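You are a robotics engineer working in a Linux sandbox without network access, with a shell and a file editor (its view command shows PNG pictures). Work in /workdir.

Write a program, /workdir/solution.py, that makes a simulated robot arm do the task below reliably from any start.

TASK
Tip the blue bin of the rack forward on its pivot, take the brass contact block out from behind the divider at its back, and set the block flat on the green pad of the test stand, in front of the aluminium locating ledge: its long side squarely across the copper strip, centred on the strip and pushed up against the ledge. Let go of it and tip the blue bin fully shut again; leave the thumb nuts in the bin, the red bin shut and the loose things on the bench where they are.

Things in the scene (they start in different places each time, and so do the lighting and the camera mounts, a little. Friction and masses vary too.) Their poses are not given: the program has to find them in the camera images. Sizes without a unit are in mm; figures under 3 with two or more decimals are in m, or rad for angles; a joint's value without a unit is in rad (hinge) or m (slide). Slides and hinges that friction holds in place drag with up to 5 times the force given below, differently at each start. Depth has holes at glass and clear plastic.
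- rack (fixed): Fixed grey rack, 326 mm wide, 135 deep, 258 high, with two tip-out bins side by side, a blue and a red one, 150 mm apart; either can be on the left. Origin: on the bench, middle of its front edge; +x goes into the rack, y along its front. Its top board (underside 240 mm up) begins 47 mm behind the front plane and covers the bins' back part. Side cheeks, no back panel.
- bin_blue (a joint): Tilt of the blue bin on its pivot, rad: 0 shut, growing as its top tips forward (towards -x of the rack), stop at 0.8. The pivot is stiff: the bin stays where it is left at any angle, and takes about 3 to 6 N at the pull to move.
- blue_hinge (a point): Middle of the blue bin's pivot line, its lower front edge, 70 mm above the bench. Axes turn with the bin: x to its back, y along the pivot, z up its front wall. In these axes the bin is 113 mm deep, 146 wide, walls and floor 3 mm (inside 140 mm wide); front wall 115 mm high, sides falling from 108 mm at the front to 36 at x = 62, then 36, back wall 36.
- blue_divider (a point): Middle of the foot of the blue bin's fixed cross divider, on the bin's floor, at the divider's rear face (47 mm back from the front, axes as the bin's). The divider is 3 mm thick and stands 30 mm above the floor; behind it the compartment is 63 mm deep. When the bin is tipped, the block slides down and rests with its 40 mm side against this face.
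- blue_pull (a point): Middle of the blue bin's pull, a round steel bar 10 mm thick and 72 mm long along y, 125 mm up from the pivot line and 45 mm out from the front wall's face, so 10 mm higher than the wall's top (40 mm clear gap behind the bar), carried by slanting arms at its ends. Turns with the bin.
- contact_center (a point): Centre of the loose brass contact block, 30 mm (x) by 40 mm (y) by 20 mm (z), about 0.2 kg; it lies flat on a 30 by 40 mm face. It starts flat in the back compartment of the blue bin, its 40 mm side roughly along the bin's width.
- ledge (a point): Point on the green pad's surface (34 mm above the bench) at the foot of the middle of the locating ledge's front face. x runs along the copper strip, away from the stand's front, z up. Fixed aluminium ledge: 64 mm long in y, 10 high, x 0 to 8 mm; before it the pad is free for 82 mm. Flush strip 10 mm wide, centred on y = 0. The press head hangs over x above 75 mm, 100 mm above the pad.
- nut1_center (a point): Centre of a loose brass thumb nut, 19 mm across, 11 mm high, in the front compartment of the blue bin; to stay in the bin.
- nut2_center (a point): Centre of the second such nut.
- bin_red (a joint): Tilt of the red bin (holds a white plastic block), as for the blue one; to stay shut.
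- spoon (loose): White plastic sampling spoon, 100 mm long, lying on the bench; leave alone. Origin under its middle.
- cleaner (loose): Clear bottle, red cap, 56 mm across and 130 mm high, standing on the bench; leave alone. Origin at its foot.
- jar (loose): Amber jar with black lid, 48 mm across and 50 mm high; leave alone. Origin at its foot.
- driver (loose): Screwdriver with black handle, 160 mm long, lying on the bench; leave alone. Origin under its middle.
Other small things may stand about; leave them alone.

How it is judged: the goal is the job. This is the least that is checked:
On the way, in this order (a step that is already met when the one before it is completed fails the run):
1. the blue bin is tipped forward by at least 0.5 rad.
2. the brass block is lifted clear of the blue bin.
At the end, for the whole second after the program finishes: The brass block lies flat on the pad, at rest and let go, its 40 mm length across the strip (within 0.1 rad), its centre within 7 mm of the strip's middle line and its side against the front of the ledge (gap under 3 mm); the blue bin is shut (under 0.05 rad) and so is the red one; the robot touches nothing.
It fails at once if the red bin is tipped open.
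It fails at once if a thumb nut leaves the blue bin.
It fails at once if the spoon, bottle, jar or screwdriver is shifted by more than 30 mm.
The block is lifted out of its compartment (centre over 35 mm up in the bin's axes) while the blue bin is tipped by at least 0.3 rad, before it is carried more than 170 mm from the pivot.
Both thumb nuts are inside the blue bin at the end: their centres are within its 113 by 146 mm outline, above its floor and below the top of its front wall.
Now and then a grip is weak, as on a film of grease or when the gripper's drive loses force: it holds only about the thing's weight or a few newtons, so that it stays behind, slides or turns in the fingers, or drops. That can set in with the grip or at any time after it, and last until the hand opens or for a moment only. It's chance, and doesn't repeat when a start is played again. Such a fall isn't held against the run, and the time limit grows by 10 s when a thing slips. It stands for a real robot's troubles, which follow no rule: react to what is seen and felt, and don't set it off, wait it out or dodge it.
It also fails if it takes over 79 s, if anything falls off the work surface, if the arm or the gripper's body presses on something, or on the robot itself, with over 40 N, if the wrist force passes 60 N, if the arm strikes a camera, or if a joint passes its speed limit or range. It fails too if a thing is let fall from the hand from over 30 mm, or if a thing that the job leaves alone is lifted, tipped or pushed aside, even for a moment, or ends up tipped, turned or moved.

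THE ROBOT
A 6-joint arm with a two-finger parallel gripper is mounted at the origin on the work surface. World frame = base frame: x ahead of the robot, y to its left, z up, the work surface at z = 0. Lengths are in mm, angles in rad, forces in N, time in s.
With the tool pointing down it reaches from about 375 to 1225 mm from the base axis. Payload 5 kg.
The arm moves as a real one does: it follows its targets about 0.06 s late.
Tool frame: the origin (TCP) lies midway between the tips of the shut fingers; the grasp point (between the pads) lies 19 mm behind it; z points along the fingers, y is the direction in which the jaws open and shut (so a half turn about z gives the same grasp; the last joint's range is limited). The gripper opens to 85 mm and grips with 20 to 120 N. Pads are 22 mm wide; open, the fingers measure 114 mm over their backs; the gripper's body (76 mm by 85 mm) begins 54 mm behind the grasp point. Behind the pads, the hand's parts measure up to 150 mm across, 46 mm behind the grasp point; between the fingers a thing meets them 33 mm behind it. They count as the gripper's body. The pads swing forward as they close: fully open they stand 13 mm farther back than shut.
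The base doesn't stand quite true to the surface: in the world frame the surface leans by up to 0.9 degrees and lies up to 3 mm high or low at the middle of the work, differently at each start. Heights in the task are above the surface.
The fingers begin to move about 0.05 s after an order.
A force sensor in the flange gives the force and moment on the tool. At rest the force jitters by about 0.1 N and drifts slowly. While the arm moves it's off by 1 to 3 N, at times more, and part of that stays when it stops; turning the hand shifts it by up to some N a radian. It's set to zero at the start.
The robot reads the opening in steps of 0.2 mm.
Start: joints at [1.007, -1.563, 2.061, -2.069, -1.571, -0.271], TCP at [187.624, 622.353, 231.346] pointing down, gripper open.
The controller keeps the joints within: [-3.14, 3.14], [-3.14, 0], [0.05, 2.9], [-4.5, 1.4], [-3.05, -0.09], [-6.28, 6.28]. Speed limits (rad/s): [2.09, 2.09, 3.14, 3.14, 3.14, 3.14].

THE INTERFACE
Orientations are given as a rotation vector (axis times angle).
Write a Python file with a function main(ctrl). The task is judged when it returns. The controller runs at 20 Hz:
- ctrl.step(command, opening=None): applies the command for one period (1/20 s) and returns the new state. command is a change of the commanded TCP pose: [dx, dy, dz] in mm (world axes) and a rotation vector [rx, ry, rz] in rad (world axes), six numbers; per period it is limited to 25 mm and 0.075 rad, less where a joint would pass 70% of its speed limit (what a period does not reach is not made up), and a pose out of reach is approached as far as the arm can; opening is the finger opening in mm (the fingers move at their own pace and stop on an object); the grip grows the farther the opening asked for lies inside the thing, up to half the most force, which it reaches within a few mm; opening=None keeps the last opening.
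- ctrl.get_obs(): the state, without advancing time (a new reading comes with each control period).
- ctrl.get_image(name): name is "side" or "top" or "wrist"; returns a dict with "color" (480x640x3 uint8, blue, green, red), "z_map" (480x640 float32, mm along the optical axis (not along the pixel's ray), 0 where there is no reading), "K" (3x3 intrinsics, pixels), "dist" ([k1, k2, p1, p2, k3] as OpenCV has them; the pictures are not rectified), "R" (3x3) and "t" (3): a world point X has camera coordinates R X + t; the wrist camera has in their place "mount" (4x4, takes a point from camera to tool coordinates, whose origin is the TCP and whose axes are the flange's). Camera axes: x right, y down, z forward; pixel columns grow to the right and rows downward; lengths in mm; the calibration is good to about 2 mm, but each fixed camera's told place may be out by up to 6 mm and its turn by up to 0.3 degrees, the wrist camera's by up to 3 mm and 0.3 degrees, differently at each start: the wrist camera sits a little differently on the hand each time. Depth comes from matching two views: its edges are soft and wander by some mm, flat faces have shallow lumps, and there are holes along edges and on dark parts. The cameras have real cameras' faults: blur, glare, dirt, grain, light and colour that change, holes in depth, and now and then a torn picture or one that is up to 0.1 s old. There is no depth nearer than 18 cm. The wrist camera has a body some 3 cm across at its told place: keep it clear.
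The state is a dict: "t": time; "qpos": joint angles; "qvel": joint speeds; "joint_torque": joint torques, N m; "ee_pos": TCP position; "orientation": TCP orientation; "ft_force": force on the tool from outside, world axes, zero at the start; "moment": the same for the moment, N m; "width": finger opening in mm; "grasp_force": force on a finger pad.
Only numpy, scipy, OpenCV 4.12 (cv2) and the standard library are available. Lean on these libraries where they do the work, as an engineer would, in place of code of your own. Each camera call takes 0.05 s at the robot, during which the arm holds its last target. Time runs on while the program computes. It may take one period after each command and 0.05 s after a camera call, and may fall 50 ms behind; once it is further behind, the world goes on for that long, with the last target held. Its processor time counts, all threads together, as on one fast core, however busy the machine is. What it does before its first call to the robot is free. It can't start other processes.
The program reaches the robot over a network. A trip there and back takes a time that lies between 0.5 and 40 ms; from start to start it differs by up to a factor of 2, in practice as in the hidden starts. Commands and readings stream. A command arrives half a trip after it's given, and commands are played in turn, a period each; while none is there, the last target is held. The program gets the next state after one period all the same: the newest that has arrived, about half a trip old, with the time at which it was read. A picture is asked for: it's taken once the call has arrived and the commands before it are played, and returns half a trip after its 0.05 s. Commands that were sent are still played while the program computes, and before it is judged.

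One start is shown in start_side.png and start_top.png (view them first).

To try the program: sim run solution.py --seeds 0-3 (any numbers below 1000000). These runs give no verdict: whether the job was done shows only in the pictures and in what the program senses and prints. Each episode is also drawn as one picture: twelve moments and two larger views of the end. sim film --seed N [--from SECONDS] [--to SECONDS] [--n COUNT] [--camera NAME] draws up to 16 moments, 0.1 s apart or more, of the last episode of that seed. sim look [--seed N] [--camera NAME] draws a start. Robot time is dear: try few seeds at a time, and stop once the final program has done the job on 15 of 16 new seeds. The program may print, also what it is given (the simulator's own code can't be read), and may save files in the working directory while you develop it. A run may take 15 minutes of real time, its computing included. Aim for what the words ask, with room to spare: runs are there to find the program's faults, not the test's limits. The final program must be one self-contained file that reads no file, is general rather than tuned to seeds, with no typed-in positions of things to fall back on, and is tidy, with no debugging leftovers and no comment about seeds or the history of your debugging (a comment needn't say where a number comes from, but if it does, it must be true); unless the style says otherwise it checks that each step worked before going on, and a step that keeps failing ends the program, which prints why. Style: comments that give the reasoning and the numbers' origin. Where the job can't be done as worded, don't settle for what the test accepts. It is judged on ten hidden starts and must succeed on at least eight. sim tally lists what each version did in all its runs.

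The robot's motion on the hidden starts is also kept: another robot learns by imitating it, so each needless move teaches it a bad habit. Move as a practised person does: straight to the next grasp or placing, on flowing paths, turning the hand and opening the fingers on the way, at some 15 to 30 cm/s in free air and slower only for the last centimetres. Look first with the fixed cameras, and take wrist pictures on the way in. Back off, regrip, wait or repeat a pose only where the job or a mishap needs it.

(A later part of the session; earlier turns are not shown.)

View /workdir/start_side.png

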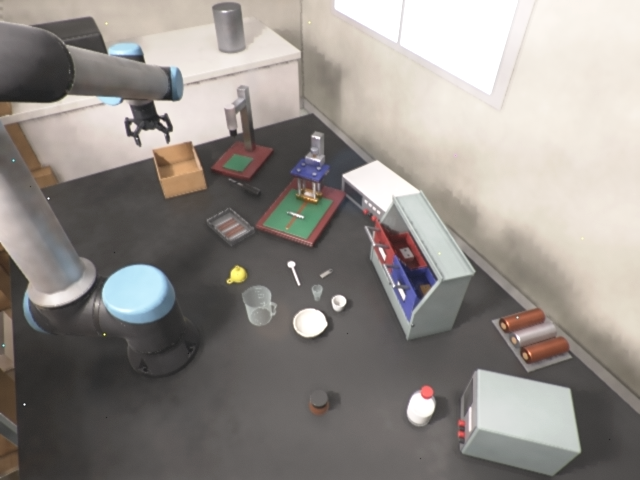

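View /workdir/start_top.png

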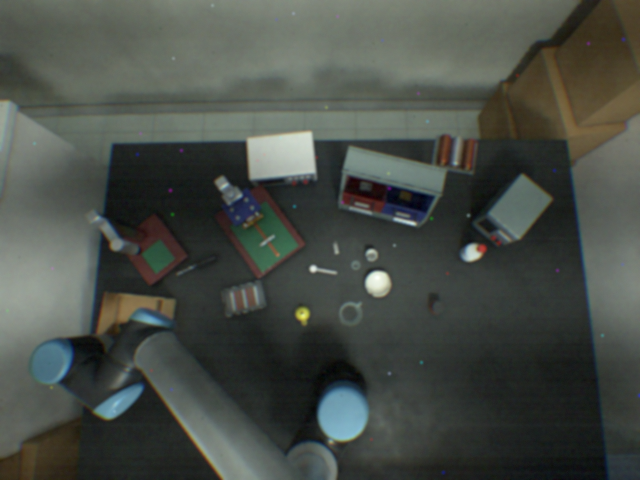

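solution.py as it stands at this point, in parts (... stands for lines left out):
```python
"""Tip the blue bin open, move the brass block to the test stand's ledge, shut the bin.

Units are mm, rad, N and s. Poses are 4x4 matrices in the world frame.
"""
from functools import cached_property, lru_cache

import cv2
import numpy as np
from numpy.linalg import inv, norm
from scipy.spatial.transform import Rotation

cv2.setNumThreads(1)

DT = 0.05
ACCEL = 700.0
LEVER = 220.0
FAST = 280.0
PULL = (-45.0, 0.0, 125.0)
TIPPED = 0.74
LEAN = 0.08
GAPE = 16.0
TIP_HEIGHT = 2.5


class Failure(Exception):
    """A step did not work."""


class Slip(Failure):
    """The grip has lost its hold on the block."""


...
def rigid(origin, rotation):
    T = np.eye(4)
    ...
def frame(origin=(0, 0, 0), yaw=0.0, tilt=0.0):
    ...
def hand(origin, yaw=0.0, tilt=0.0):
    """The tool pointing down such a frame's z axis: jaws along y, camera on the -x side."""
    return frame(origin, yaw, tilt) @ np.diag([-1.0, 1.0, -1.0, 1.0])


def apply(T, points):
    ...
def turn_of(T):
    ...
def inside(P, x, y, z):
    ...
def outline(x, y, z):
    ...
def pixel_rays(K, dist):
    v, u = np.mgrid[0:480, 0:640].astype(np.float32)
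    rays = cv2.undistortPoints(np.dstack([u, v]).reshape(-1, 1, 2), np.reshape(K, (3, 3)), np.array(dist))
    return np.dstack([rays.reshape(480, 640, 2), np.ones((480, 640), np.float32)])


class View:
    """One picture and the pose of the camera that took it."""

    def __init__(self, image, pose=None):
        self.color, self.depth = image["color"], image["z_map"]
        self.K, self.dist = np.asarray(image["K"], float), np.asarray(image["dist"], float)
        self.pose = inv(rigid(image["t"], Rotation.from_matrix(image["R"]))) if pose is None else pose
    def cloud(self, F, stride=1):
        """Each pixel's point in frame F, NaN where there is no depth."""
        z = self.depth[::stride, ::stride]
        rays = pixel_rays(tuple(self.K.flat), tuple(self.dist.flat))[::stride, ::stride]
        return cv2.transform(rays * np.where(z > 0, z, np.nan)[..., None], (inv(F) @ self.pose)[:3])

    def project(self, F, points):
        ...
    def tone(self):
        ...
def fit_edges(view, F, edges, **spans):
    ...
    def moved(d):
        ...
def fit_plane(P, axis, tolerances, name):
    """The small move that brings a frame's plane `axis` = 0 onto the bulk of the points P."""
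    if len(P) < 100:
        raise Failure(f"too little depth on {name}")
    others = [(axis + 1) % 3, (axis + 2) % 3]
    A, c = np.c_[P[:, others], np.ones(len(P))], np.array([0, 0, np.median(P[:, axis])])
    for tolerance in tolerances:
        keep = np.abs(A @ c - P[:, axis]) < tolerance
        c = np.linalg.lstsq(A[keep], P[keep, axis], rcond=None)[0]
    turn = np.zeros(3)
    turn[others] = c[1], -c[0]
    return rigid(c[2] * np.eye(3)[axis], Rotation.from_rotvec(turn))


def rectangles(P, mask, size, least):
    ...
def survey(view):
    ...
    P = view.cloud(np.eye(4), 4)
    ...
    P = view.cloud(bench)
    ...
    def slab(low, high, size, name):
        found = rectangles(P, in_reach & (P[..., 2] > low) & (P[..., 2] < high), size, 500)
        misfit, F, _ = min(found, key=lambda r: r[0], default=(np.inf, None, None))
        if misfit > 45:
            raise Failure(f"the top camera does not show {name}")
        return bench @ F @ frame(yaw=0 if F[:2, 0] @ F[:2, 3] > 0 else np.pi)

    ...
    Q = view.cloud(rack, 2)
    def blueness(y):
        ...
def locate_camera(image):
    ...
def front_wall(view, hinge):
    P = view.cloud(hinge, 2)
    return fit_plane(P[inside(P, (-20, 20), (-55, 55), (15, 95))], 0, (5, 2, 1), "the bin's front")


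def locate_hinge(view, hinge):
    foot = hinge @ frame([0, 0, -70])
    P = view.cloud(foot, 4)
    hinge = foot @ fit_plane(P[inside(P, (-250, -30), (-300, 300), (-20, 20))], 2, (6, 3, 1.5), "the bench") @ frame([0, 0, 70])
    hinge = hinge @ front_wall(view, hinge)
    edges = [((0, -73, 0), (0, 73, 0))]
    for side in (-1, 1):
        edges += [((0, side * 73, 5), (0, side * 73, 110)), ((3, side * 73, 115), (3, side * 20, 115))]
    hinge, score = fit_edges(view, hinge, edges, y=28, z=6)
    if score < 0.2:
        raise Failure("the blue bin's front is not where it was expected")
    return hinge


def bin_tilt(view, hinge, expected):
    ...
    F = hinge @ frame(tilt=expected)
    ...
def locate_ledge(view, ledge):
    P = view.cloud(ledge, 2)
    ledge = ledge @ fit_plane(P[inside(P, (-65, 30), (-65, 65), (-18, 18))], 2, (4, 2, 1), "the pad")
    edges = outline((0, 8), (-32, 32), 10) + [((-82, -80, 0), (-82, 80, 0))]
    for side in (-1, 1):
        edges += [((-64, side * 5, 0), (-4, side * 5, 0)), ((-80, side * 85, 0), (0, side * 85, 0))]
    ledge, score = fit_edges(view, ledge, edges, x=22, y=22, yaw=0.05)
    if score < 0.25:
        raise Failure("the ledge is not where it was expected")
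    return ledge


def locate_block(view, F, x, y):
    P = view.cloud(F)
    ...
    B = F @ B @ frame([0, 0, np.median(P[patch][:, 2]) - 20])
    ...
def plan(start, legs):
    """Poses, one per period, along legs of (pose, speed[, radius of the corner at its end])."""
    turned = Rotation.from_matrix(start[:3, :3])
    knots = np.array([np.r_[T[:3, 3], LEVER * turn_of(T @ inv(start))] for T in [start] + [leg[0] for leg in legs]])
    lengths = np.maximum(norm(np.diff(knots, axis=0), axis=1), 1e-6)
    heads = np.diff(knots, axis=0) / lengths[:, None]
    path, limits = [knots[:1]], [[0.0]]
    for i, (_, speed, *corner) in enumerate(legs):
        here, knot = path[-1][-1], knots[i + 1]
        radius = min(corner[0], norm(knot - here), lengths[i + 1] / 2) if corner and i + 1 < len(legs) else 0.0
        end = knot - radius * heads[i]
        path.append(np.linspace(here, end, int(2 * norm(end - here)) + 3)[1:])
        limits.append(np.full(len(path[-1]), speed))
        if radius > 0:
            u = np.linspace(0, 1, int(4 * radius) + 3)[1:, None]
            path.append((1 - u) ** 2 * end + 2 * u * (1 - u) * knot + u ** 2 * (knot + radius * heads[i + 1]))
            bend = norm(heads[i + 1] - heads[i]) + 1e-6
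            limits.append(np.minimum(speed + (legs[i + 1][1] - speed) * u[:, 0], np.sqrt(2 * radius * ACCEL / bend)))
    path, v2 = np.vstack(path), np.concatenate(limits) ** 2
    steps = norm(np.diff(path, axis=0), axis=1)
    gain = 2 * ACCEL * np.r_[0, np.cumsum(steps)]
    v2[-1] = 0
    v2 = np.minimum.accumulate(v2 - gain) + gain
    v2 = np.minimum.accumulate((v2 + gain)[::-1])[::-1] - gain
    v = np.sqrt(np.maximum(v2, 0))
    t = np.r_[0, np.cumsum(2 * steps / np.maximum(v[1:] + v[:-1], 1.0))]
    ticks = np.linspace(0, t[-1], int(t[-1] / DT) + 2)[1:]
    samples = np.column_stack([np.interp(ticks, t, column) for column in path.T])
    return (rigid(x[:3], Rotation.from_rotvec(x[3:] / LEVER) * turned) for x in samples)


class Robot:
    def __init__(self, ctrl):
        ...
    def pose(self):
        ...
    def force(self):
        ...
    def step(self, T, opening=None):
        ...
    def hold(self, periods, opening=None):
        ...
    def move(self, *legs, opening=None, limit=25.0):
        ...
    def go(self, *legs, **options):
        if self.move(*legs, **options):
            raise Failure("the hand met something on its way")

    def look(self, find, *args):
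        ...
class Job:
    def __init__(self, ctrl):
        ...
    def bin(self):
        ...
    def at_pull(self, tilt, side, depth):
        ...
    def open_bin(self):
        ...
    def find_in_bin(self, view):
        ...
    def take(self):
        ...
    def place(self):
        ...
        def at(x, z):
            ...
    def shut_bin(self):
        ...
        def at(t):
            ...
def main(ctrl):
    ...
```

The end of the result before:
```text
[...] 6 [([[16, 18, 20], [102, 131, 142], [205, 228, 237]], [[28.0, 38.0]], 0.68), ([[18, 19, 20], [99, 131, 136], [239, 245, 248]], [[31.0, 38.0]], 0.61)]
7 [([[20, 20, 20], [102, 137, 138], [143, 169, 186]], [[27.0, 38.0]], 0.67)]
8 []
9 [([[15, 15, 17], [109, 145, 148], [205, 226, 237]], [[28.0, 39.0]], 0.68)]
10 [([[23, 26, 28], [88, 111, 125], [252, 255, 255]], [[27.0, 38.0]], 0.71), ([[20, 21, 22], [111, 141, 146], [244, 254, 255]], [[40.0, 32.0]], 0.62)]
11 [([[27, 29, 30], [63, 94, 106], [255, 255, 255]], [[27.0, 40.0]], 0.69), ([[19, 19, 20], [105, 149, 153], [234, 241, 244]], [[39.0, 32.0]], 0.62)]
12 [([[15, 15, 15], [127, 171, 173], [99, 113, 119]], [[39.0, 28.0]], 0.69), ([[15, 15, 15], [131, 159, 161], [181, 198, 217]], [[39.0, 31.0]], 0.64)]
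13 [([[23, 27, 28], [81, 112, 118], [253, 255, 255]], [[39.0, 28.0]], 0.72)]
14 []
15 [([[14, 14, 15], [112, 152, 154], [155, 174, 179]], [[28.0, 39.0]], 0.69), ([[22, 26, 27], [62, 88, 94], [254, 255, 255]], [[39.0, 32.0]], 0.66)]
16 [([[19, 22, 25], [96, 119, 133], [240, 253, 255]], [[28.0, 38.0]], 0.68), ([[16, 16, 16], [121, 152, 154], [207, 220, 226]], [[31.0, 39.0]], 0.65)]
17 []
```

```bash
cd /workdir; cp solution.py v1.py; cat > solution.py <<'E'
"""Tip the blue bin open, move the brass block to the test stand's ledge, shut the bin.

The top camera gives the rough places of rack and stand; one wrist picture on the way to each
contact makes them good to about a millimetre. The bin is swung with the side of the shut fingers,
so that part needs no grip. The block is gripped across its 40 mm length, lowered until the pad is
felt and slid until the ledge is felt. If it is dropped or lies badly, it is looked for and taken
again, however it lies.

Units are mm, rad, N and s. Poses are 4x4 matrices in the world frame. Sizes of rack, bin, block,
ledge and gripper are the task's, unless a comment says otherwise.
"""
from functools import cached_property, lru_cache
from itertools import product

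import cv2
import numpy as np
from numpy.linalg import inv, norm
from scipy.spatial.transform import Rotation

cv2.setNumThreads(1)    # All threads' time is counted, so more of them gain nothing.

DT = 0.05
FAST = 280.0            # mm/s in free air.
ACCEL = 700.0           # mm/s^2: full speed in 0.4 s.
LEVER = 220.0           # A turn of 1 rad counts as this much path: 1.3 rad/s at most (limit 1.5).

BLOCK = np.array([30.0, 40.0, 20.0])
PULL = np.array([-45.0, 0.0, 125.0])
TIPPED = 0.74           # Steep enough for the block to slide, and 8 mm of pull short of the stop.
LEAN = -0.08            # Hand's tilt on the block: keeps the camera 24 mm off the bin's front wall.
REACH = 7.5             # TCP past the block's centre, so 2.5 mm above what the block lies on.
GAPE = 14.0             # Opening beyond the block's size; more would bring the knuckles to the cheeks.
PLACING_TILTS = (-0.2, 0.6)     # Beyond these the hand nears the press head, or the elbow its limit.


class Failure(Exception):
    """A step did not work."""


class Dropped(Failure):
    """The block has left the fingers."""


# ---------------------------------------------------------------- geometry

def rigid(origin, rotation):
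    T = np.eye(4)
    T[:3, :3], T[:3, 3] = rotation.as_matrix(), origin
    return T


def frame(origin=(0, 0, 0), yaw=0.0, tilt=0.0):
    """A frame turned by yaw about z, its z axis then tipped towards -x by tilt, as the bin's is."""
    return rigid(origin, Rotation.from_euler("ZY", [yaw, -tilt]))


def hand(origin, tilt=0.0):
    """The tool pointing down such a frame's z axis: jaws along y, camera on the -x side.

    On that side the camera is clear of the rack's top board and of the press head.
    """
    return frame(origin, tilt=tilt) @ np.diag([-1.0, 1.0, -1.0, 1.0])


def back(tool, distance):
    return tool @ frame([0, 0, -distance])


def apply(T, points):
    return np.asarray(points, float) @ T[:3, :3].T + T[:3, 3]


def place_in(F, T):
    """Where pose T's origin is in frame F."""
    return apply(inv(F), T[:3, 3])


def turn_of(T):
    return Rotation.from_matrix(T[:3, :3]).as_rotvec()


def inside(P, *ranges):
    return np.logical_and.reduce([(P[..., i] > low) & (P[..., i] < high) for i, (low, high) in enumerate(ranges)])


def corners(half):
    return np.array(list(product((-1, 1), repeat=3))) * half


def outline(x, y, z):
    """A level rectangle's four edges; the last is the one at x[0]."""
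    ring = [(x[0], y[0], z), (x[1], y[0], z), (x[1], y[1], z), (x[0], y[1], z)]
    return list(zip(ring, ring[1:] + ring[:1]))


def lattice(*ranges):
    """Points at most 4 mm apart that fill a box."""
    axes = [np.linspace(low, high, int(np.ceil((high - low) / 4)) + 1) for low, high in ranges]
    return np.stack(np.meshgrid(*axes), -1).reshape(-1, 3)


def bin_points():
    """A bin with its pull, in its own axes: thin walls seen edge-on leave no trace in the depth."""
    sides = np.vstack([lattice((0, 113), (y, y), (0, 108)) for y in (-70, 70)])
    arms = [np.linspace([0, y, 108], PULL + [0, y, 0], 12) for y in (-41, -31, 31, 41)]
    return np.vstack([lattice((0, 3), (-73, 73), (0, 115)), lattice((0, 113), (-73, 73), (3, 3)),
                      lattice((44, 47), (-70, 70), (3, 33)), lattice((110, 110), (-70, 70), (3, 36)),
                      sides[sides[:, 2] <= np.interp(sides[:, 0], [0, 62], [108, 36])],
                      lattice((-50, -40), (-41, 41), (120, 130)), *arms])


# ------------------------------------------------------------------ vision

@lru_cache
def pixel_rays(K, dist):
    v, u = np.mgrid[0:480, 0:640].astype(np.float32)
    rays = cv2.undistortPoints(np.dstack([u, v]).reshape(-1, 1, 2), np.reshape(K, (3, 3)), np.array(dist))
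    return np.dstack([rays.reshape(480, 640, 2), np.ones((480, 640), np.float32)])


class View:
    """One picture and the pose of the camera that took it."""

    def __init__(self, image, pose=None):
        self.color, self.depth = image["color"], image["z_map"]
        self.K, self.dist = np.asarray(image["K"], float), np.asarray(image["dist"], float)
        self.pose = inv(rigid(image["t"], Rotation.from_matrix(image["R"]))) if pose is None else pose

    @cached_property
    def points(self):
        rays = pixel_rays(tuple(self.K.flat), tuple(self.dist.flat))
        return rays * np.where(self.depth > 0, self.depth, np.nan)[..., None]

    @cached_property
    def tone(self):
        """Smoothed log colour, in which an edge is nearly as strong in dim light as in bright."""
        return cv2.GaussianBlur(cv2.log(self.color.astype(np.float32) + 40), (0, 0), 0.8)

    def cloud(self, F, stride=1):
        """Each pixel's point in frame F, NaN where there is no depth."""
        return cv2.transform(self.points[::stride, ::stride], (inv(F) @ self.pose)[:3])

    def project(self, F, points):
        P = apply(inv(self.pose) @ F, points)
        uv = cv2.projectPoints(P.reshape(-1, 3), np.zeros(3), np.zeros(3), self.K, self.dist)[0]
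        return uv.reshape(*P.shape[:-1], 2)


def fit_edges(view, F, edges, **spans):
    """Move frame F, within the given spans, so that a model's edges lie on the picture's.

    Returns the frame and a score: how far the edges stand out from their surroundings (0.3 to 0.6
    for a true fit). The whole span is searched in steps of some 1.5 pixels, then the best step
    finely, so a nearby shadow or a hidden piece of edge does not trap the fit.
    """
    edges = np.asarray(edges, float)
    pixels = norm(np.diff(view.project(F, edges), axis=1), axis=2)[:, 0]
    counts = np.clip(pixels / 2.5, 3, 24).astype(int)
    points = np.vstack([np.linspace(a, b, n + 2)[1:-1] for (a, b), n in zip(edges, counts)])
    ahead = points + 0.01 * np.repeat(edges[:, 1] - edges[:, 0], counts, axis=0)
    axes = np.eye(6)[[("x", "y", "z", "roll", "pitch", "yaw").index(name) for name in spans]]
    basis = axes * np.array(list(spans.values()))[:, None]

    def moved(d):
        return F @ rigid(d[:3], Rotation.from_rotvec(d[3:]))

    for _ in range(2):
        # How many pixels each edge point moves across its edge, per span.
        uv = view.project(F, points)
        along = view.project(F, ahead) - uv
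        normal = along[:, ::-1] * [1, -1] / norm(along, axis=1, keepdims=True)
        shifts = np.array([((view.project(moved(0.01 * d), points) - uv) * normal).sum(1) * 100 for d in basis])
        # Edge strength along those normals, every quarter pixel; saturating, so glare can't outvote the rest.
        reach = int(np.abs(shifts).sum(0).max()) + 8
        at = (uv[:, None] + np.arange(-reach, reach + 0.1, 0.25)[:, None] * normal[:, None]).astype(np.float32)
        profiles = cv2.remap(view.tone, at[..., 0], at[..., 1], cv2.INTER_LINEAR, borderMode=cv2.BORDER_REPLICATE)
        slope = np.gradient(profiles, 0.25, axis=1)
        slope = norm(np.vstack([cv2.blur(s, (3, 5)) for s in np.split(slope, np.cumsum(counts)[:-1])]), axis=2)
        strength = slope / (slope + 0.07)
        halves = np.maximum(np.abs(shifts).max(1) / 1.5, 4).astype(int)
        grid = np.stack(np.meshgrid(*[np.linspace(-1, 1, 2 * n + 1) for n in halves]), -1).reshape(-1, len(basis))
        scores = strength[np.arange(len(points)), np.rint((grid @ shifts + reach) * 4).astype(int)].mean(1)
        F = moved(grid[scores.argmax()] @ basis)
        basis = basis / halves[:, None]
    return F, scores.max() - np.median(strength)


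def fit_plane(P, axis, tolerances, name):
    """The small move that brings a frame's plane `axis` = 0 onto the bulk of the points P."""
    others = [(axis + 1) % 3, (axis + 2) % 3]
    A, c = np.c_[P[:, others], np.ones(len(P))], np.array([0, 0, np.median(P[:, axis]) if len(P) else 0])
    for tolerance in tolerances:
        keep = np.abs(A @ c - P[:, axis]) < tolerance
        if keep.sum() < 100:
            raise Failure(f"too little depth on {name}")
        c = np.linalg.lstsq(A[keep], P[keep, axis], rcond=None)[0]
    turn = np.zeros(3)
    turn[others] = c[1], -c[0]
    return rigid(c[2] * np.eye(3)[axis], Rotation.from_rotvec(turn))


def patches(mask, least):
    """The mask's connected patches of more than `least` pixels, without specks and hairlines."""
    mask = cv2.morphologyEx(mask.astype(np.uint8), cv2.MORPH_OPEN, np.ones((3, 3)))
    _, labels, stats, _ = cv2.connectedComponentsWithStats(mask)
    return [labels == k for k in np.flatnonzero(stats[1:, cv2.CC_STAT_AREA] > least) + 1]


def best_rectangle(P, mask, least, sizes):
    """(misfit, frame, size) of the patch whose extent in x and y is nearest to one of the sizes."""
    best = np.inf, None, None
    for patch in patches(mask, least):
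        Q = P[patch]
        centre, sides, angle = cv2.minAreaRect(Q[:, :2].astype(np.float32))
        for size, quarter in product(sizes, (0, 1)):
            misfit = np.abs(np.roll(sides, quarter) - size[:2]).sum()
            if misfit < best[0]:
                yaw = np.radians((angle + 90 * quarter + 90) % 180 - 90)
                best = misfit, frame([*centre, np.median(Q[:, 2])], yaw), size
    return best


def survey(view):
    """From the top camera: the rack, the blue bin's y in it and the ledge, good to some 15 mm."""
    P = view.cloud(np.eye(4), 4)
    bench = fit_plane(P[(np.abs(P[..., 2]) < 25) & (norm(P[..., :2], axis=2) < 900)], 2, (12, 6, 4, 3), "the bench")
    P = view.cloud(bench)
    in_reach = np.hypot(P[..., 0], P[..., 1]) < 1225

    def slab(low, high, size, name):
        misfit, F, _ = best_rectangle(P, in_reach & (P[..., 2] > low) & (P[..., 2] < high), 500, [size])
        if misfit > 45:
            raise Failure(f"the top camera does not show {name}")
        F[2, 3] = 0
        # Both face the robot, so their x axes point away from it.
        return bench @ F @ frame(yaw=0 if F[:2, 0] @ F[:2, 3] > 0 else np.pi)

    # Heights, sizes and offsets of the top board and the stand's plate, as the cameras measure them.
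    rack = slab(238, 265, (96, 322), "the rack") @ frame([-94, 0, 0])
    ledge = slab(20, 42, (303, 225), "the test stand") @ frame([-61, 0, 34])
    Q = view.cloud(rack, 2)

    def blueness(y):
        c = view.color[::2, ::2][inside(Q, (-20, 100), (y - 60, y + 60), (65, 185))].astype(float)
        return np.median((c[:, 0] - c[:, 2]) / (c.sum(1) + 10))

    return rack, max((-75, 75), key=blueness), ledge


def locate_camera(image):
    """The wrist camera's mount, shifted so that the fully open pads appear where they are.

    The told mount may be 3 mm out, and the pads pass the divider and the ledge with only 4 mm.
    """
    edges = []
    for side in (-1, 1):
        face, rear = side * 42.7, side * 49.7   # The pads show 7 mm thick in the pictures.
        edges += [((11, rear, -16), (11, rear, -48)), ((11, face, -13), (11, rear, -13)),
                  ((8, face, -13), (-8, face, -13)), ((-11, face, -16), (-11, face, -38))]
    mount = np.asarray(image["mount"], float)
    F, score = fit_edges(View(image, mount), np.eye(4), edges, x=4, y=4)
    return inv(F) @ mount if score > 0.2 else mount


def locate_hinge(view, hinge):
    """The shut bin's hinge: level from the bench, x and yaw from its front's depth, y and z from its outline."""
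    foot = hinge @ frame([0, 0, -70])
    P = view.cloud(foot, 4)
    foot = foot @ fit_plane(P[inside(P, (-250, -30), (-300, 300), (-20, 20))], 2, (6, 3, 1.5), "the bench")
    hinge = foot @ frame([0, 0, 70])
    P = view.cloud(hinge, 2)
    hinge = hinge @ fit_plane(P[inside(P, (-22, 22), (-55, 55), (15, 95))], 0, (5, 2, 1), "the bin's front")
    edges = [((0, -73, 0), (0, 73, 0))]
    for side in (-1, 1):
        edges += [((0, side * 73, 5), (0, side * 73, 110)), ((3, side * 73, 115), (3, side * 20, 115))]
    hinge, score = fit_edges(view, hinge, edges, y=28, z=6)
    if score < 0.18:
        raise Failure("the blue bin's front is not where it was expected")
    return hinge


def bin_tilt(view, hinge):
    """A bin's tilt, from the bearing about its hinge of whichever is seen: its floor or its front."""
    P = view.cloud(hinge, 2)
    P = P[np.abs(P[..., 1]) < 62]
    radius, bearing = np.hypot(P[:, 0], P[:, 2]), np.arctan2(P[:, 2], P[:, 0])
    keep = (radius > 60) & (radius < 105) & (bearing > -0.05) & (bearing < 2.5)    # Past the divider, short of the rim.
    if keep.sum() < 100:
        raise Failure("too little depth on the bin")
    radius, bearing = radius[keep], bearing[keep]
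    return np.median(np.where(bearing > 1.3, bearing - np.pi / 2, bearing - 3 / radius))


def locate_ledge(view, ledge, span):
    """The ledge, from its top, the strip and the pad's outline (170 mm wide in the pictures)."""
    P = view.cloud(ledge, 2)
    ledge = ledge @ fit_plane(P[inside(P, (-65, 30), (-65, 65), (-18, 18))], 2, (4, 2, 1), "the pad")
    edges = outline((0, 8), (-32, 32), 10) + [((-82, -80, 0), (-82, 80, 0))]
    for side in (-1, 1):
        edges += [((-64, side * 5, 0), (-4, side * 5, 0)), ((-80, side * 85, 0), (0, side * 85, 0))]
    ledge, score = fit_edges(view, ledge, edges, x=span, y=span, yaw=0.05)
    if score < 0.2:
        raise Failure("the ledge is not where it was expected")
    return ledge


def block_under(view, F, x, y, shapes, edges=4):
    """(misfit, block) for a block with one face in F's xy plane; shapes are its possible sizes in F's order.

    Depth finds the face; the picture's sharper edges (the first `edges` of them) then place it.
    The block's pose has its origin at the centre and x, y, z along the 30, 40 and 20 mm sides.
    """
    P = view.cloud(F)
    misfit, face, size = best_rectangle(P, inside(P, x, y, (-3, 3)), 150, shapes)
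    if misfit > 9:
        return np.inf, None
    a, b, c = np.divide(size, 2)
    face, score = fit_edges(view, F @ face, outline((-a, a), (-b, b), 0)[:edges], x=3, y=3, yaw=0.12)
    if score < 0.15:
        return np.inf, None
    block = face @ frame([0, 0, -c])
    block[:3, :2] = face[:3, [list(size).index(side) for side in BLOCK[:2]]]
    block[:3, 2] = np.cross(block[:3, 0], block[:3, 1])
    return misfit, block


def block_anywhere(view, ledge):
    """The block in any pose: a flat face of its size on a brass-coloured patch. None if there is none."""
    hsv = cv2.cvtColor(cv2.blur(view.color, (3, 3)), cv2.COLOR_BGR2HSV)
    P = view.cloud(ledge)
    # Brass has shown hues of 13 to 30 and saturations over 60. The press head has brass parts too.
    brass = (cv2.inRange(hsv, (10, 45, 20), (36, 255, 255)) > 0) & (view.depth > 0) & (view.depth < 520)
    brass &= ~inside(P, (68, 250), (-70, 70), (-10, 300))
    best = np.inf, None
    for patch in patches(brass, 120):
        Q = P[patch].astype(float)
        if norm(np.ptp(Q, axis=0)) > 250:
            continue
        # The patch may hold two or three faces and a nut: take the plane that most of it lies on.
        a, b, c = Q[np.random.default_rng(0).integers(len(Q), size=(3, 80))]
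        normals = np.cross(b - a, c - a)
        near = np.abs(Q @ normals.T - (a * normals).sum(1)) < 0.9 * norm(normals, axis=1)
        Q = Q[near[:, near.sum(0).argmax()]]
        if len(Q) < 100:
            continue
        centre = Q.mean(0)
        normal = np.linalg.svd(Q - centre, full_matrices=False)[2][2]
        normal *= np.sign(normal @ (apply(inv(ledge), view.pose[:3, 3]) - centre))
        if normal[2] > np.cos(0.1):     # Level to within what so small a face can show.
            normal = [0, 0, 1]
        F = ledge @ rigid(centre, Rotation.align_vectors([normal], [[0, 0, 1]])[0])
        found = block_under(view, F, (-40, 40), (-40, 40), [(30, 40, 20), (20, 40, 30), (20, 30, 40)])
        best = min(best, found, key=lambda pair: pair[0])
    return best[1]


# ------------------------------------------------------------------ grasps

def hand_is_clear(P, opening):
    """Whether the hand can come in along its axis without meeting points P (tool frame)."""
    half = opening / 2
    parts = [((-13, 13), half + 9.5, 0.5),              # Pads, with the 2 mm they swing forward.
             ((-15, 15), half + 16, -16),               # Fingers.
             ((-21, 21), half + 34, -44),               # Knuckles.
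             ((-21, 21), 71, -85),                      # Links beside the body.
             ((-41, 41), 46, -70),                      # Body.
             ((52, 99), 29, -119),                      # Camera.
             ((-62, 62), 62, -172)]                     # Wrist.
    return sum(inside(P, x, (-y, y), (-400, z)).sum() for x, y, z in parts) < 4     # A few stray points are noise.


def choose_grasp(block, obstacles, tool):
    """The handiest grasp that clears the obstacles: (tool pose, opening, rest pose, tilt), or None.

    The rest pose is the block's with z up as it will be set down, and y along the jaws; tilt is the
    hand's in that frame. Best is the grasp from which it goes straight to the ledge; next, one that
    lets it be laid flat on the pad, to be taken again there.
    """
    P = apply(inv(block), obstacles)
    P = P[(norm(P, axis=1) < 330) & (np.abs(P) > BLOCK / 2 + 4).any(1)]     # Near it, but not its own soft edges.
    inward = -block[:2, 3] / norm(block[:2, 3])
    options = []
    for symmetry, tilt in product(Rotation.create_group("O"), np.arange(-0.68, 1.4, 0.15)):
        rest = rigid([0, 0, 0], symmetry)
        size = np.round(np.abs(rest[:3, :3].T) @ BLOCK)
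        T = block @ rest @ hand([0, 0, 0], tilt)
        heading = T[:2, 0] @ inward / (norm(T[:2, 0]) + 1e-9)
        # Point down, keep the last joint in range, and keep the wrist (289 mm up the hand) off the shoulder.
        if T[2, 2] > -0.7 or heading < -0.2 or norm(back(T, 289 + 60)[:2, 3]) < 320:
            continue
        toppling = abs(tilt - np.clip(tilt, *PLACING_TILTS))
        if size[2] != 20 and toppling > 0.2:
            continue
        cost = (4 * (size[2] != 20) + 1.5 * (size[1] != 40) + (toppling > 0) + toppling
                + 0.5 * abs(tilt - LEAN) + 0.3 * norm(turn_of(inv(tool) @ T)))
        # A shallower, narrower or off-centre grip is worse, but fits where nuts or walls are near.
        for reach, gape, shift in product((REACH, 3, -2), (GAPE, 7), (0, -5, 5)):
            extra = 0.12 * (REACH - reach) + 0.05 * (GAPE - gape) + 0.1 * abs(shift)
            options.append((cost + extra, rest, tilt, [shift, 0, reach], size[1] + gape))
    for _, rest, tilt, offset, opening in sorted(options, key=lambda option: option[0]):
        grasp = rest @ hand([0, 0, 0], tilt) @ frame(offset)
        if hand_is_clear(apply(inv(grasp), P), opening):
            return block @ grasp, opening, block @ rest, tilt
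    return None


# ------------------------------------------------------------------ motion

def plan(start, legs, speed_in, flow):
    """Poses, one per period, along legs of (pose, speed[, radius of the corner at its end]).

    The path ends at rest unless it is to flow on into the next one.
    """
    knots = np.array([np.r_[T[:3, 3], LEVER * turn_of(T @ inv(start))] for T in [start] + [leg[0] for leg in legs]])
    lengths = np.maximum(norm(np.diff(knots, axis=0), axis=1), 1e-6)
    heads = np.diff(knots, axis=0) / lengths[:, None]
    path, limits = [knots[:1]], [[speed_in]]
    for i, (_, speed, *corner) in enumerate(legs):
        here, knot = path[-1][-1], knots[i + 1]
        radius = min(corner[0], norm(knot - here), lengths[i + 1] / 2) if corner and i + 1 < len(legs) else 0.0
        end = knot - radius * heads[i]
        path.append(np.linspace(here, end, int(2 * norm(end - here)) + 3)[1:])
        limits.append(np.full(len(path[-1]), float(speed)))
        if radius > 0:
            u = np.linspace(0, 1, int(4 * radius) + 3)[1:, None]
            path.append((1 - u) ** 2 * end + 2 * u * (1 - u) * knot + u ** 2 * (knot + radius * heads[i + 1]))
            bend = norm(heads[i + 1] - heads[i]) + 1e-6
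            limits.append(np.minimum(speed + (legs[i + 1][1] - speed) * u[:, 0], np.sqrt(2 * radius * ACCEL / bend)))
    path, v2 = np.vstack(path), np.concatenate(limits) ** 2
    v2[-1] = min(v2[-1], flow ** 2)
    # The fastest speeds under those limits that ACCEL allows: one pass forwards, one backwards.
    steps = norm(np.diff(path, axis=0), axis=1)
    gain = 2 * ACCEL * np.r_[0, np.cumsum(steps)]
    v2 = np.minimum.accumulate(v2 - gain) + gain
    v2 = np.minimum.accumulate((v2 + gain)[::-1])[::-1] - gain
    v = np.sqrt(np.maximum(v2, 0))
    t = np.r_[0, np.cumsum(2 * steps / np.maximum(v[1:] + v[:-1], 1.0))]
    ticks = np.linspace(0, t[-1], int(t[-1] / DT) + 2)[1:]
    samples = np.column_stack([np.interp(ticks, t, column) for column in path.T])
    turned = Rotation.from_matrix(start[:3, :3])
    return (rigid(x[:3], Rotation.from_rotvec(x[3:] / LEVER) * turned) for x in samples)


class Robot:
    """The arm, with an eye on the wrist force and on the grip at every period."""

    def __init__(self, ctrl):
        self.ctrl = ctrl
        self.obs = ctrl.get_obs()
        self.target = self.pose
        self.command = np.zeros(6)
        self.mount = locate_camera(ctrl.get_image("wrist"))
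        self.view = None
        self.held_width = None
        self.slipped = False

    @property
    def pose(self):
        return rigid(self.obs["ee_pos"], Rotation.from_rotvec(self.obs["orientation"]))

    def step(self, T, opening=None):
        self.command = np.r_[T[:3, 3] - self.target[:3, 3], turn_of(T @ inv(self.target))]
        self.obs = self.ctrl.step(self.command, opening)
        self.target = T
        if self.held_width is None:
            return
        # A sound grip reads some 60 N and a steady width; a slide of 5 mm changes that by two steps.
        self.slipped |= self.obs["grasp_force"] < 40 or abs(self.obs["width"] - self.held_width) > 0.25
        if self.obs["width"] < 15:
            self.held_width = None
            self.brake()
            raise Dropped("the block has dropped from the fingers")

    def brake(self):
        for share in (0.7, 0.6, 0.4):
            T = rigid([0, 0, 0], Rotation.from_rotvec(share * self.command[3:])) @ self.target
            T[:3, 3] = self.target[:3, 3] + share * self.command[:3]
            self.step(T)

    def hold(self, periods, opening=None):
        for _ in range(periods):
            self.step(self.target, opening)

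    def feel(self, *legs, limit, flow=0.0, opening=None, delay=0, until=lambda: False):
        """Follow the legs until the force changes by `limit`; True if it did.

        The force is taken from its value at the start, since turning the hand shifts the reading.
        The fingers go to `opening` after `delay` periods. `until` may end the move early.
        """
        zero = np.array(self.obs["ft_force"])
        speed = norm(self.command * [1, 1, 1, LEVER, LEVER, LEVER]) / DT
        for i, T in enumerate(plan(self.target, legs, speed, flow)):
            self.step(T, opening if i >= delay else None)
            if norm(self.obs["ft_force"] - zero) > limit:
                self.step(self.pose)    # The target runs ahead of the arm: take that lead back.
                self.command = np.zeros(6)
                return True
            if until():
                self.brake()
                break
        return False

    def go(self, *legs, limit=30.0, **options):
        if self.feel(*legs, limit=limit, **options):
            raise Failure("the hand met something on its way")

    def look(self, find, *args):
        """find(view, *args) on a wrist picture; on up to three, as one may be torn."""
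        self.hold(3)    # The arm is 0.06 s late and a picture up to 0.1 s old.
        for last in (False, False, True):
            image = self.ctrl.get_image("wrist")
            self.obs = self.ctrl.get_obs()
            self.view = View(image, self.pose @ self.mount)
            try:
                return find(self.view, *args)
            except Failure:
                if last:
                    raise

    def grip(self, opening):
        """Close on a thing 20 to 40 mm wide; a grip that is felt to be weak is made anew."""
        for _ in range(2):
            self.hold(4, 8)
            for _ in range(4):
                self.hold(1)
                if self.obs["grasp_force"] > 45 and self.obs["width"] > 15:
                    self.held_width, self.slipped = self.obs["width"], False
                    return
            self.release(opening)
        raise Failure("no firm grip on the block")

    def release(self, opening):
        self.held_width = None
        self.hold(4, opening)


# --------------------------------------------------------------------- job

class Job:
    def __init__(self, ctrl):
        top = View(ctrl.get_image("top"))
        rack, self.side, self.ledge = survey(top)
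        self.hinge = rack @ frame([0, self.side, 70])
        # Tall things on the bench, for grasps after a drop. Kept in the hinge's frame, they are
        # corrected along with it. The bins are left out, since one of them is about to move.
        P = top.cloud(self.hinge, 2)
        bins = inside(P, (-75, 125), (-self.side - 145, -self.side + 145), (-70, 160))
        self.scenery = P[inside(P, (-450, 300), (-500, 700), (-10, 300)) & ~bins]
        self.robot = Robot(ctrl)
        self.tilt = 0.0
        self.hinge_seen = self.ledge_seen = False

    # Places.

    @property
    def bin(self):
        return self.hinge @ frame(tilt=self.tilt)

    @property
    def over_bin(self):
        """Where the hand looks into the open bin; from here the camera just sees past the front wall."""
        return self.bin @ hand([62, 0, 122], LEAN)

    @property
    def over_pad(self):
        """Where the hand looks at the ledge; tilted so that a held block does not hide it."""
        return self.ledge @ hand([-32, -8, 112], 0.25)

    @property
    def gate(self):
        """The way into and out of the open bin: over its own pull and in front of the red one's."""
        return self.hinge @ hand([-115, 50, 160], 0.55)

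    def at_pull(self, tilt, side, depth):
        """The shut fingers against the pull, behind it (side 1) or in front (-1), their tips `depth` past it.

        16 mm is half a pad plus half the bar. The hand tips less than the bin, or the elbow would
        fold to its limit; the pads' friction makes up for the slant (see the callers).
        """
        return self.hinge @ hand(apply(frame(tilt=tilt), PULL), 0.15 + 0.4 * tilt) @ frame([-16 * side, 0, depth])

    def at_bin(self, T):
        """Whether T is in the open bin or in the space over its mouth."""
        return self.tilt > 0.3 and inside(place_in(self.bin, T), (-5, 200), (-80, 80), (-5, 175))

    def on_pad(self, T):
        return inside(place_in(self.ledge, T), (-100, 75), (-115, 115), (-10, 175))

    def route(self, start, goal):
        """Legs in free air, through the gate if they lead into or out of the bin."""
        if self.at_bin(start) != self.at_bin(goal):
            return [(self.gate, FAST, 120), (goal, FAST, 40)]
        return [(goal, FAST, 40)]

    def way_out(self, tool):
        """Back along the hand's axis, which is known to be clear, to a height to travel at."""
        if self.at_bin(tool):
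            rise = 125 - place_in(self.bin, tool)[2]
        elif self.on_pad(tool):
            rise = 45 - place_in(self.ledge, tool)[2]
        else:
            rise = 140 - place_in(self.hinge, tool)[2]
        return back(tool, max(rise, 2))

    def obstacles(self):
        seen = self.robot.view.cloud(np.eye(4), 2).reshape(-1, 3)
        red = self.hinge @ frame([0, -2 * self.side, 0])
        return np.vstack([seen[np.isfinite(seen[:, 0])], apply(self.hinge, self.scenery),
                          apply(self.bin, bin_points()), apply(red, bin_points())])

    # The bin.

    def open_bin(self):
        r = self.robot
        for _ in range(3):
            try:
                if not self.hinge_seen:
                    r.go((self.hinge @ hand([-45, 0, 168], 0.35), FAST), opening=0, limit=45)
                    self.hinge, self.hinge_seen = r.look(locate_hinge, self.hinge), True
                self.pull_bin()
                return
            except Failure as failure:
                print("Opening the bin:", failure)
                if self.hinge_seen:
                    r.go((back(r.target, 45), 120), opening=0, limit=45)
                    self.tilt = max(r.look(bin_tilt, self.hinge), 0.0)
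        raise Failure("the blue bin will not open")

    def pull_bin(self):
        r = self.robot

        def at(tilt):
            # Going deeper as the bin tips, the fingers drag the bar downwards, the way it must go.
            return self.at_pull(tilt, 1, 12 + 11 * tilt)

        start = min(self.tilt, 0.6) - 0.04     # 5 mm short of the bar.
        r.go((self.at_pull(start, 1, -12), 160, 10), (at(start), 100), limit=12)
        arc = np.linspace(start + 0.05, TIPPED, 9)
        r.go(*[(at(tilt), 130 if i else 60, 20) for i, tilt in enumerate(arc)], limit=48)
        self.tilt = TIPPED
        # Out of the pull and over the front wall; the fingers open once they are past the pull's arms.
        r.go((self.at_pull(TIPPED - 0.03, 1, 12), 100, 5), (self.at_pull(TIPPED - 0.03, 1, -22), 160, 15),
             (self.bin @ hand([10, 0, 145], -0.18), 200, 25), (self.over_bin, 200),
             limit=48, opening=BLOCK[1] + GAPE, delay=9)
        self.tilt = r.look(bin_tilt, self.hinge)
        if self.tilt < 0.62:
            raise Failure(f"it is tipped by only {self.tilt:.2f} rad")

    def shut_bin(self):
        r = self.robot

        def at(tilt):
            # Drawing back as the bin rises, the fingers drag the bar upwards. The other way it jams.
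            return self.at_pull(tilt, -1, 10 + 19 * tilt)

        for _ in range(3):
            start = self.tilt + 0.05
            way_in = [(self.at_pull(start, -1, -25), FAST, 15), (at(start), 110)]
            if abs(place_in(self.hinge, r.target)[1]) > 120:
                way_in.insert(0, (self.hinge @ hand([-175, 70, 100], 0.4), FAST, 80))   # Round the pull's end.
            r.go(*way_in, opening=0)
            arc = np.linspace(max(start - 0.07, 0.03), 0.02, 9)
            if not r.feel(*[(at(tilt), 130 if i else 60, 20) for i, tilt in enumerate(arc)], limit=48, flow=10):
                r.feel((at(-0.03), 10), limit=7)    # The last 3 mm, until the stop is felt.
            off = r.target @ frame([6, 0, -2])
            r.go((off, 100, 5), (back(off, 50), 200), limit=55)
            self.tilt = r.look(bin_tilt, self.hinge)
            if self.tilt < 0.03:
                return
            print(f"The bin is still open by {self.tilt:.2f} rad.")
        raise Failure("the blue bin will not shut")

    # The block.

    def find_block(self, view):
        """The block: first where it should lie, flat on the bin's floor or on the pad, then anywhere."""
        block = None
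        if self.at_bin(self.robot.target):      # The divider hides its front edge.
            _, block = block_under(view, self.bin @ frame([0, 0, 22.5]), (48, 109), (-68, 68), [tuple(BLOCK)], edges=3)
        elif self.on_pad(self.robot.target):
            _, block = block_under(view, self.ledge @ frame([0, 0, 20]), (-90, 65), (-90, 90), [tuple(BLOCK)])
        if block is None:
            block = block_anywhere(view, self.ledge)
        if block is None:
            raise Failure("the block is not in sight")
        return block

    def search(self):
        """Look for the block, beginning with the place nearest to the hand."""
        r = self.robot
        here = place_in(self.hinge, r.target)
        spots = [self.over_pad] + [self.hinge @ hand([-140, y, 150], 0.1) for y in (-100, np.clip(here[1], 100, 280))]
        if self.tilt > 0.3:
            # More upright than over_bin, the camera sees the front compartment too.
            spots.append(self.bin @ hand([50, 0, 135], -0.33))
        while spots:
            spots.sort(key=lambda T: norm(T[:3, 3] - r.target[:3, 3]))
            out = self.way_out(r.target)
            r.go((out, 150, 30), *self.route(out, spots.pop(0)), opening=BLOCK[1] + GAPE, delay=6, limit=45)
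            try:
                return r.look(self.find_block)
            except Failure:
                continue
        raise Failure("the block is nowhere to be seen")

    def grasp_for(self, block):
        x, y, z = place_in(self.bin, block)
        square = np.abs(np.diag(inv(self.bin) @ block)).min() > np.cos(0.1)
        if square and abs(x - 62) < 3 and abs(y) < 15 and abs(z - 13) < 3:
            # Lying against the divider, it is square to the bin; further out the knuckles would near a cheek.
            rest = self.bin @ frame([(x + 62) / 2 + 0.3, y, z])
            return rest @ hand([0, 0, -REACH], LEAN), BLOCK[1] + GAPE, rest, LEAN
        return choose_grasp(block, self.obstacles(), self.robot.target)

    def take(self, block, wary):
        """Grip the block. Returns its rest pose in the tool frame, the hand's tilt in that, and the opening."""
        r = self.robot
        grasp = self.grasp_for(block)
        if grasp and norm(r.target[:3, 3] - block[:3, 3]) > 160:
            # Seen from afar: look again from 100 mm, on the way in.
            out = self.way_out(grasp[0])
            legs = self.route(r.target, out) if norm(out[:3, 3] - grasp[0][:3, 3]) > 110 else []
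            r.go(*legs, (back(grasp[0], 100), 200), opening=grasp[1], limit=45)
            grasp = self.grasp_for(r.look(self.find_block))
        if not grasp:
            return None
        tool, opening, rest, tilt = grasp
        r.go((back(tool, 55), 200, 20), (back(tool, 35), 120), opening=opening, flow=120 - 70 * wary)
        r.go((back(tool, 22), 120 - 70 * wary, 5), (tool, 60 - 30 * wary), limit=9)
        r.grip(opening)
        return inv(r.target) @ rest, tilt, opening

    def carry(self):
        r = self.robot
        out = self.way_out(r.target)
        legs = [(out, FAST, 50)]
        if not self.on_pad(r.target):
            legs = [(back(r.target, 28), 120, 10)] + legs + self.route(out, self.over_pad)
        r.go(*legs, limit=40, flow=0)
        if not self.ledge_seen:
            self.ledge, self.ledge_seen = r.look(locate_ledge, self.ledge, 22), True

    def lower(self, at, x):
        """Bring the block down at x until the pad is felt; returns x and the height of the touch.

        After a slip it may hang up to 15 mm lower and stick out, so it then goes slowly from
        higher up and keeps farther from the ledge.
        """
        r = self.robot
        for wary in (False, True):
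            if r.slipped and not wary:
                continue
            if wary:
                x = min(x, -14)

            def slips():
                return r.slipped and not wary

            height = 24 if wary else 16
            if place_in(at(x, 0), r.target)[2] < -height - 12:
                r.go((at(x, height + 10), 220, 10), (at(x, height), 120), flow=30, until=slips)
            touched = not slips() and r.feel((at(x, 2), 20 if wary else 30, 1), (at(x, -6), 10), limit=4, until=slips)
            if touched:
                return x, (r.target[:3, 3] - at(x, 0)[:3, 3]) @ self.ledge[:3, 2]
            if not slips():
                break
        raise Failure("the pad is not felt under the block")

    def put(self, rest, tilt, opening):
        """Set the block against the ledge or, held in a way that does not allow that, on the free pad."""
        r = self.robot
        # The block's pose relative to the pad with the hand tilted as far as it may be.
        block = frame(tilt=np.clip(tilt, *PLACING_TILTS) - tilt)
        tool = block @ inv(rest)
        size = self.held_size
        body, tips = apply(block, corners(size / 2)), apply(tool, [(11, 0, -1), (-11, 0, -1), (-11, 0, -10)])
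        direct = (tuple(size) == tuple(BLOCK) and PLACING_TILTS[0] <= tilt <= PLACING_TILTS[1]
                  and tips[:, 2].min() > -10 and tips[:, 0].max() < 14.5)
        lowest = min(body[:, 2].min(), tips[:, 2].min())

        def at(x, z):
            """The hand with the block's centre at x - 15, so x is the gap to the ledge, and its underside at z."""
            return self.ledge @ frame([x - 15, 0, z - lowest]) @ tool

        try:
            x, z = self.lower(at, -3.5 if direct else -35)
            if direct:
                # Just off the pad, so that only the ledge is felt.
                r.go((at(x + 0.3, z + 0.4), 12))
                r.hold(1)
                r.feel((at(8, z + 0.4), 10), limit=4)
        finally:
            if r.held_width is not None and place_in(at(0, 0), r.target)[2] > -25:
                r.release(opening)
        r.go((self.way_out(r.target), 150, 15), (self.ledge @ hand([-35, -15, 100], 0.1), FAST))

    def is_placed(self, block):
        """Half the task's tolerances, against the ledge as the same picture shows it."""
        if not inside(place_in(self.ledge, block), (-22, -10), (-10, 10), (7, 13)):
            return False
        T = inv(locate_ledge(self.robot.view, self.ledge, 3)) @ block
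        x, y = T[:2, 3]
        print(f"Block on the pad: gap {-15 - x:.1f} mm, {y:.1f} mm off the strip, turned {abs(T[0, 1]):.3f} rad.")
        return abs(T[2, 2]) > np.cos(0.05) and abs(T[0, 1]) < 0.05 and abs(y) < 3.5 and abs(x + 15) < 1.5

    def move_block(self):
        r = self.robot
        block = None
        for attempt in range(6):
            try:
                if block is None:
                    block = self.search() if attempt else self.first_sight()
                held = self.take(block, wary=attempt > 0)
                block = None
                if held is None:
                    raise Failure("there is no room for the hand around the block")
                self.carry()
                self.put(*held)
                block = r.look(self.find_block)
                if self.is_placed(block):
                    return
                print("The block is not in its place yet.")
            except Failure as failure:
                print("Moving the block:", failure)
                block = None
                if r.held_width is not None:
                    raise
        raise Failure("the block could not be placed")


def main(ctrl):
    try:
        job = Job(ctrl)
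        job.open_bin()
        job.move_block()
        job.shut_bin()
        print("Done: the block is against the ledge and the blue bin is shut.")
    except Failure as failure:
        print("Stopped:", failure)
E
```

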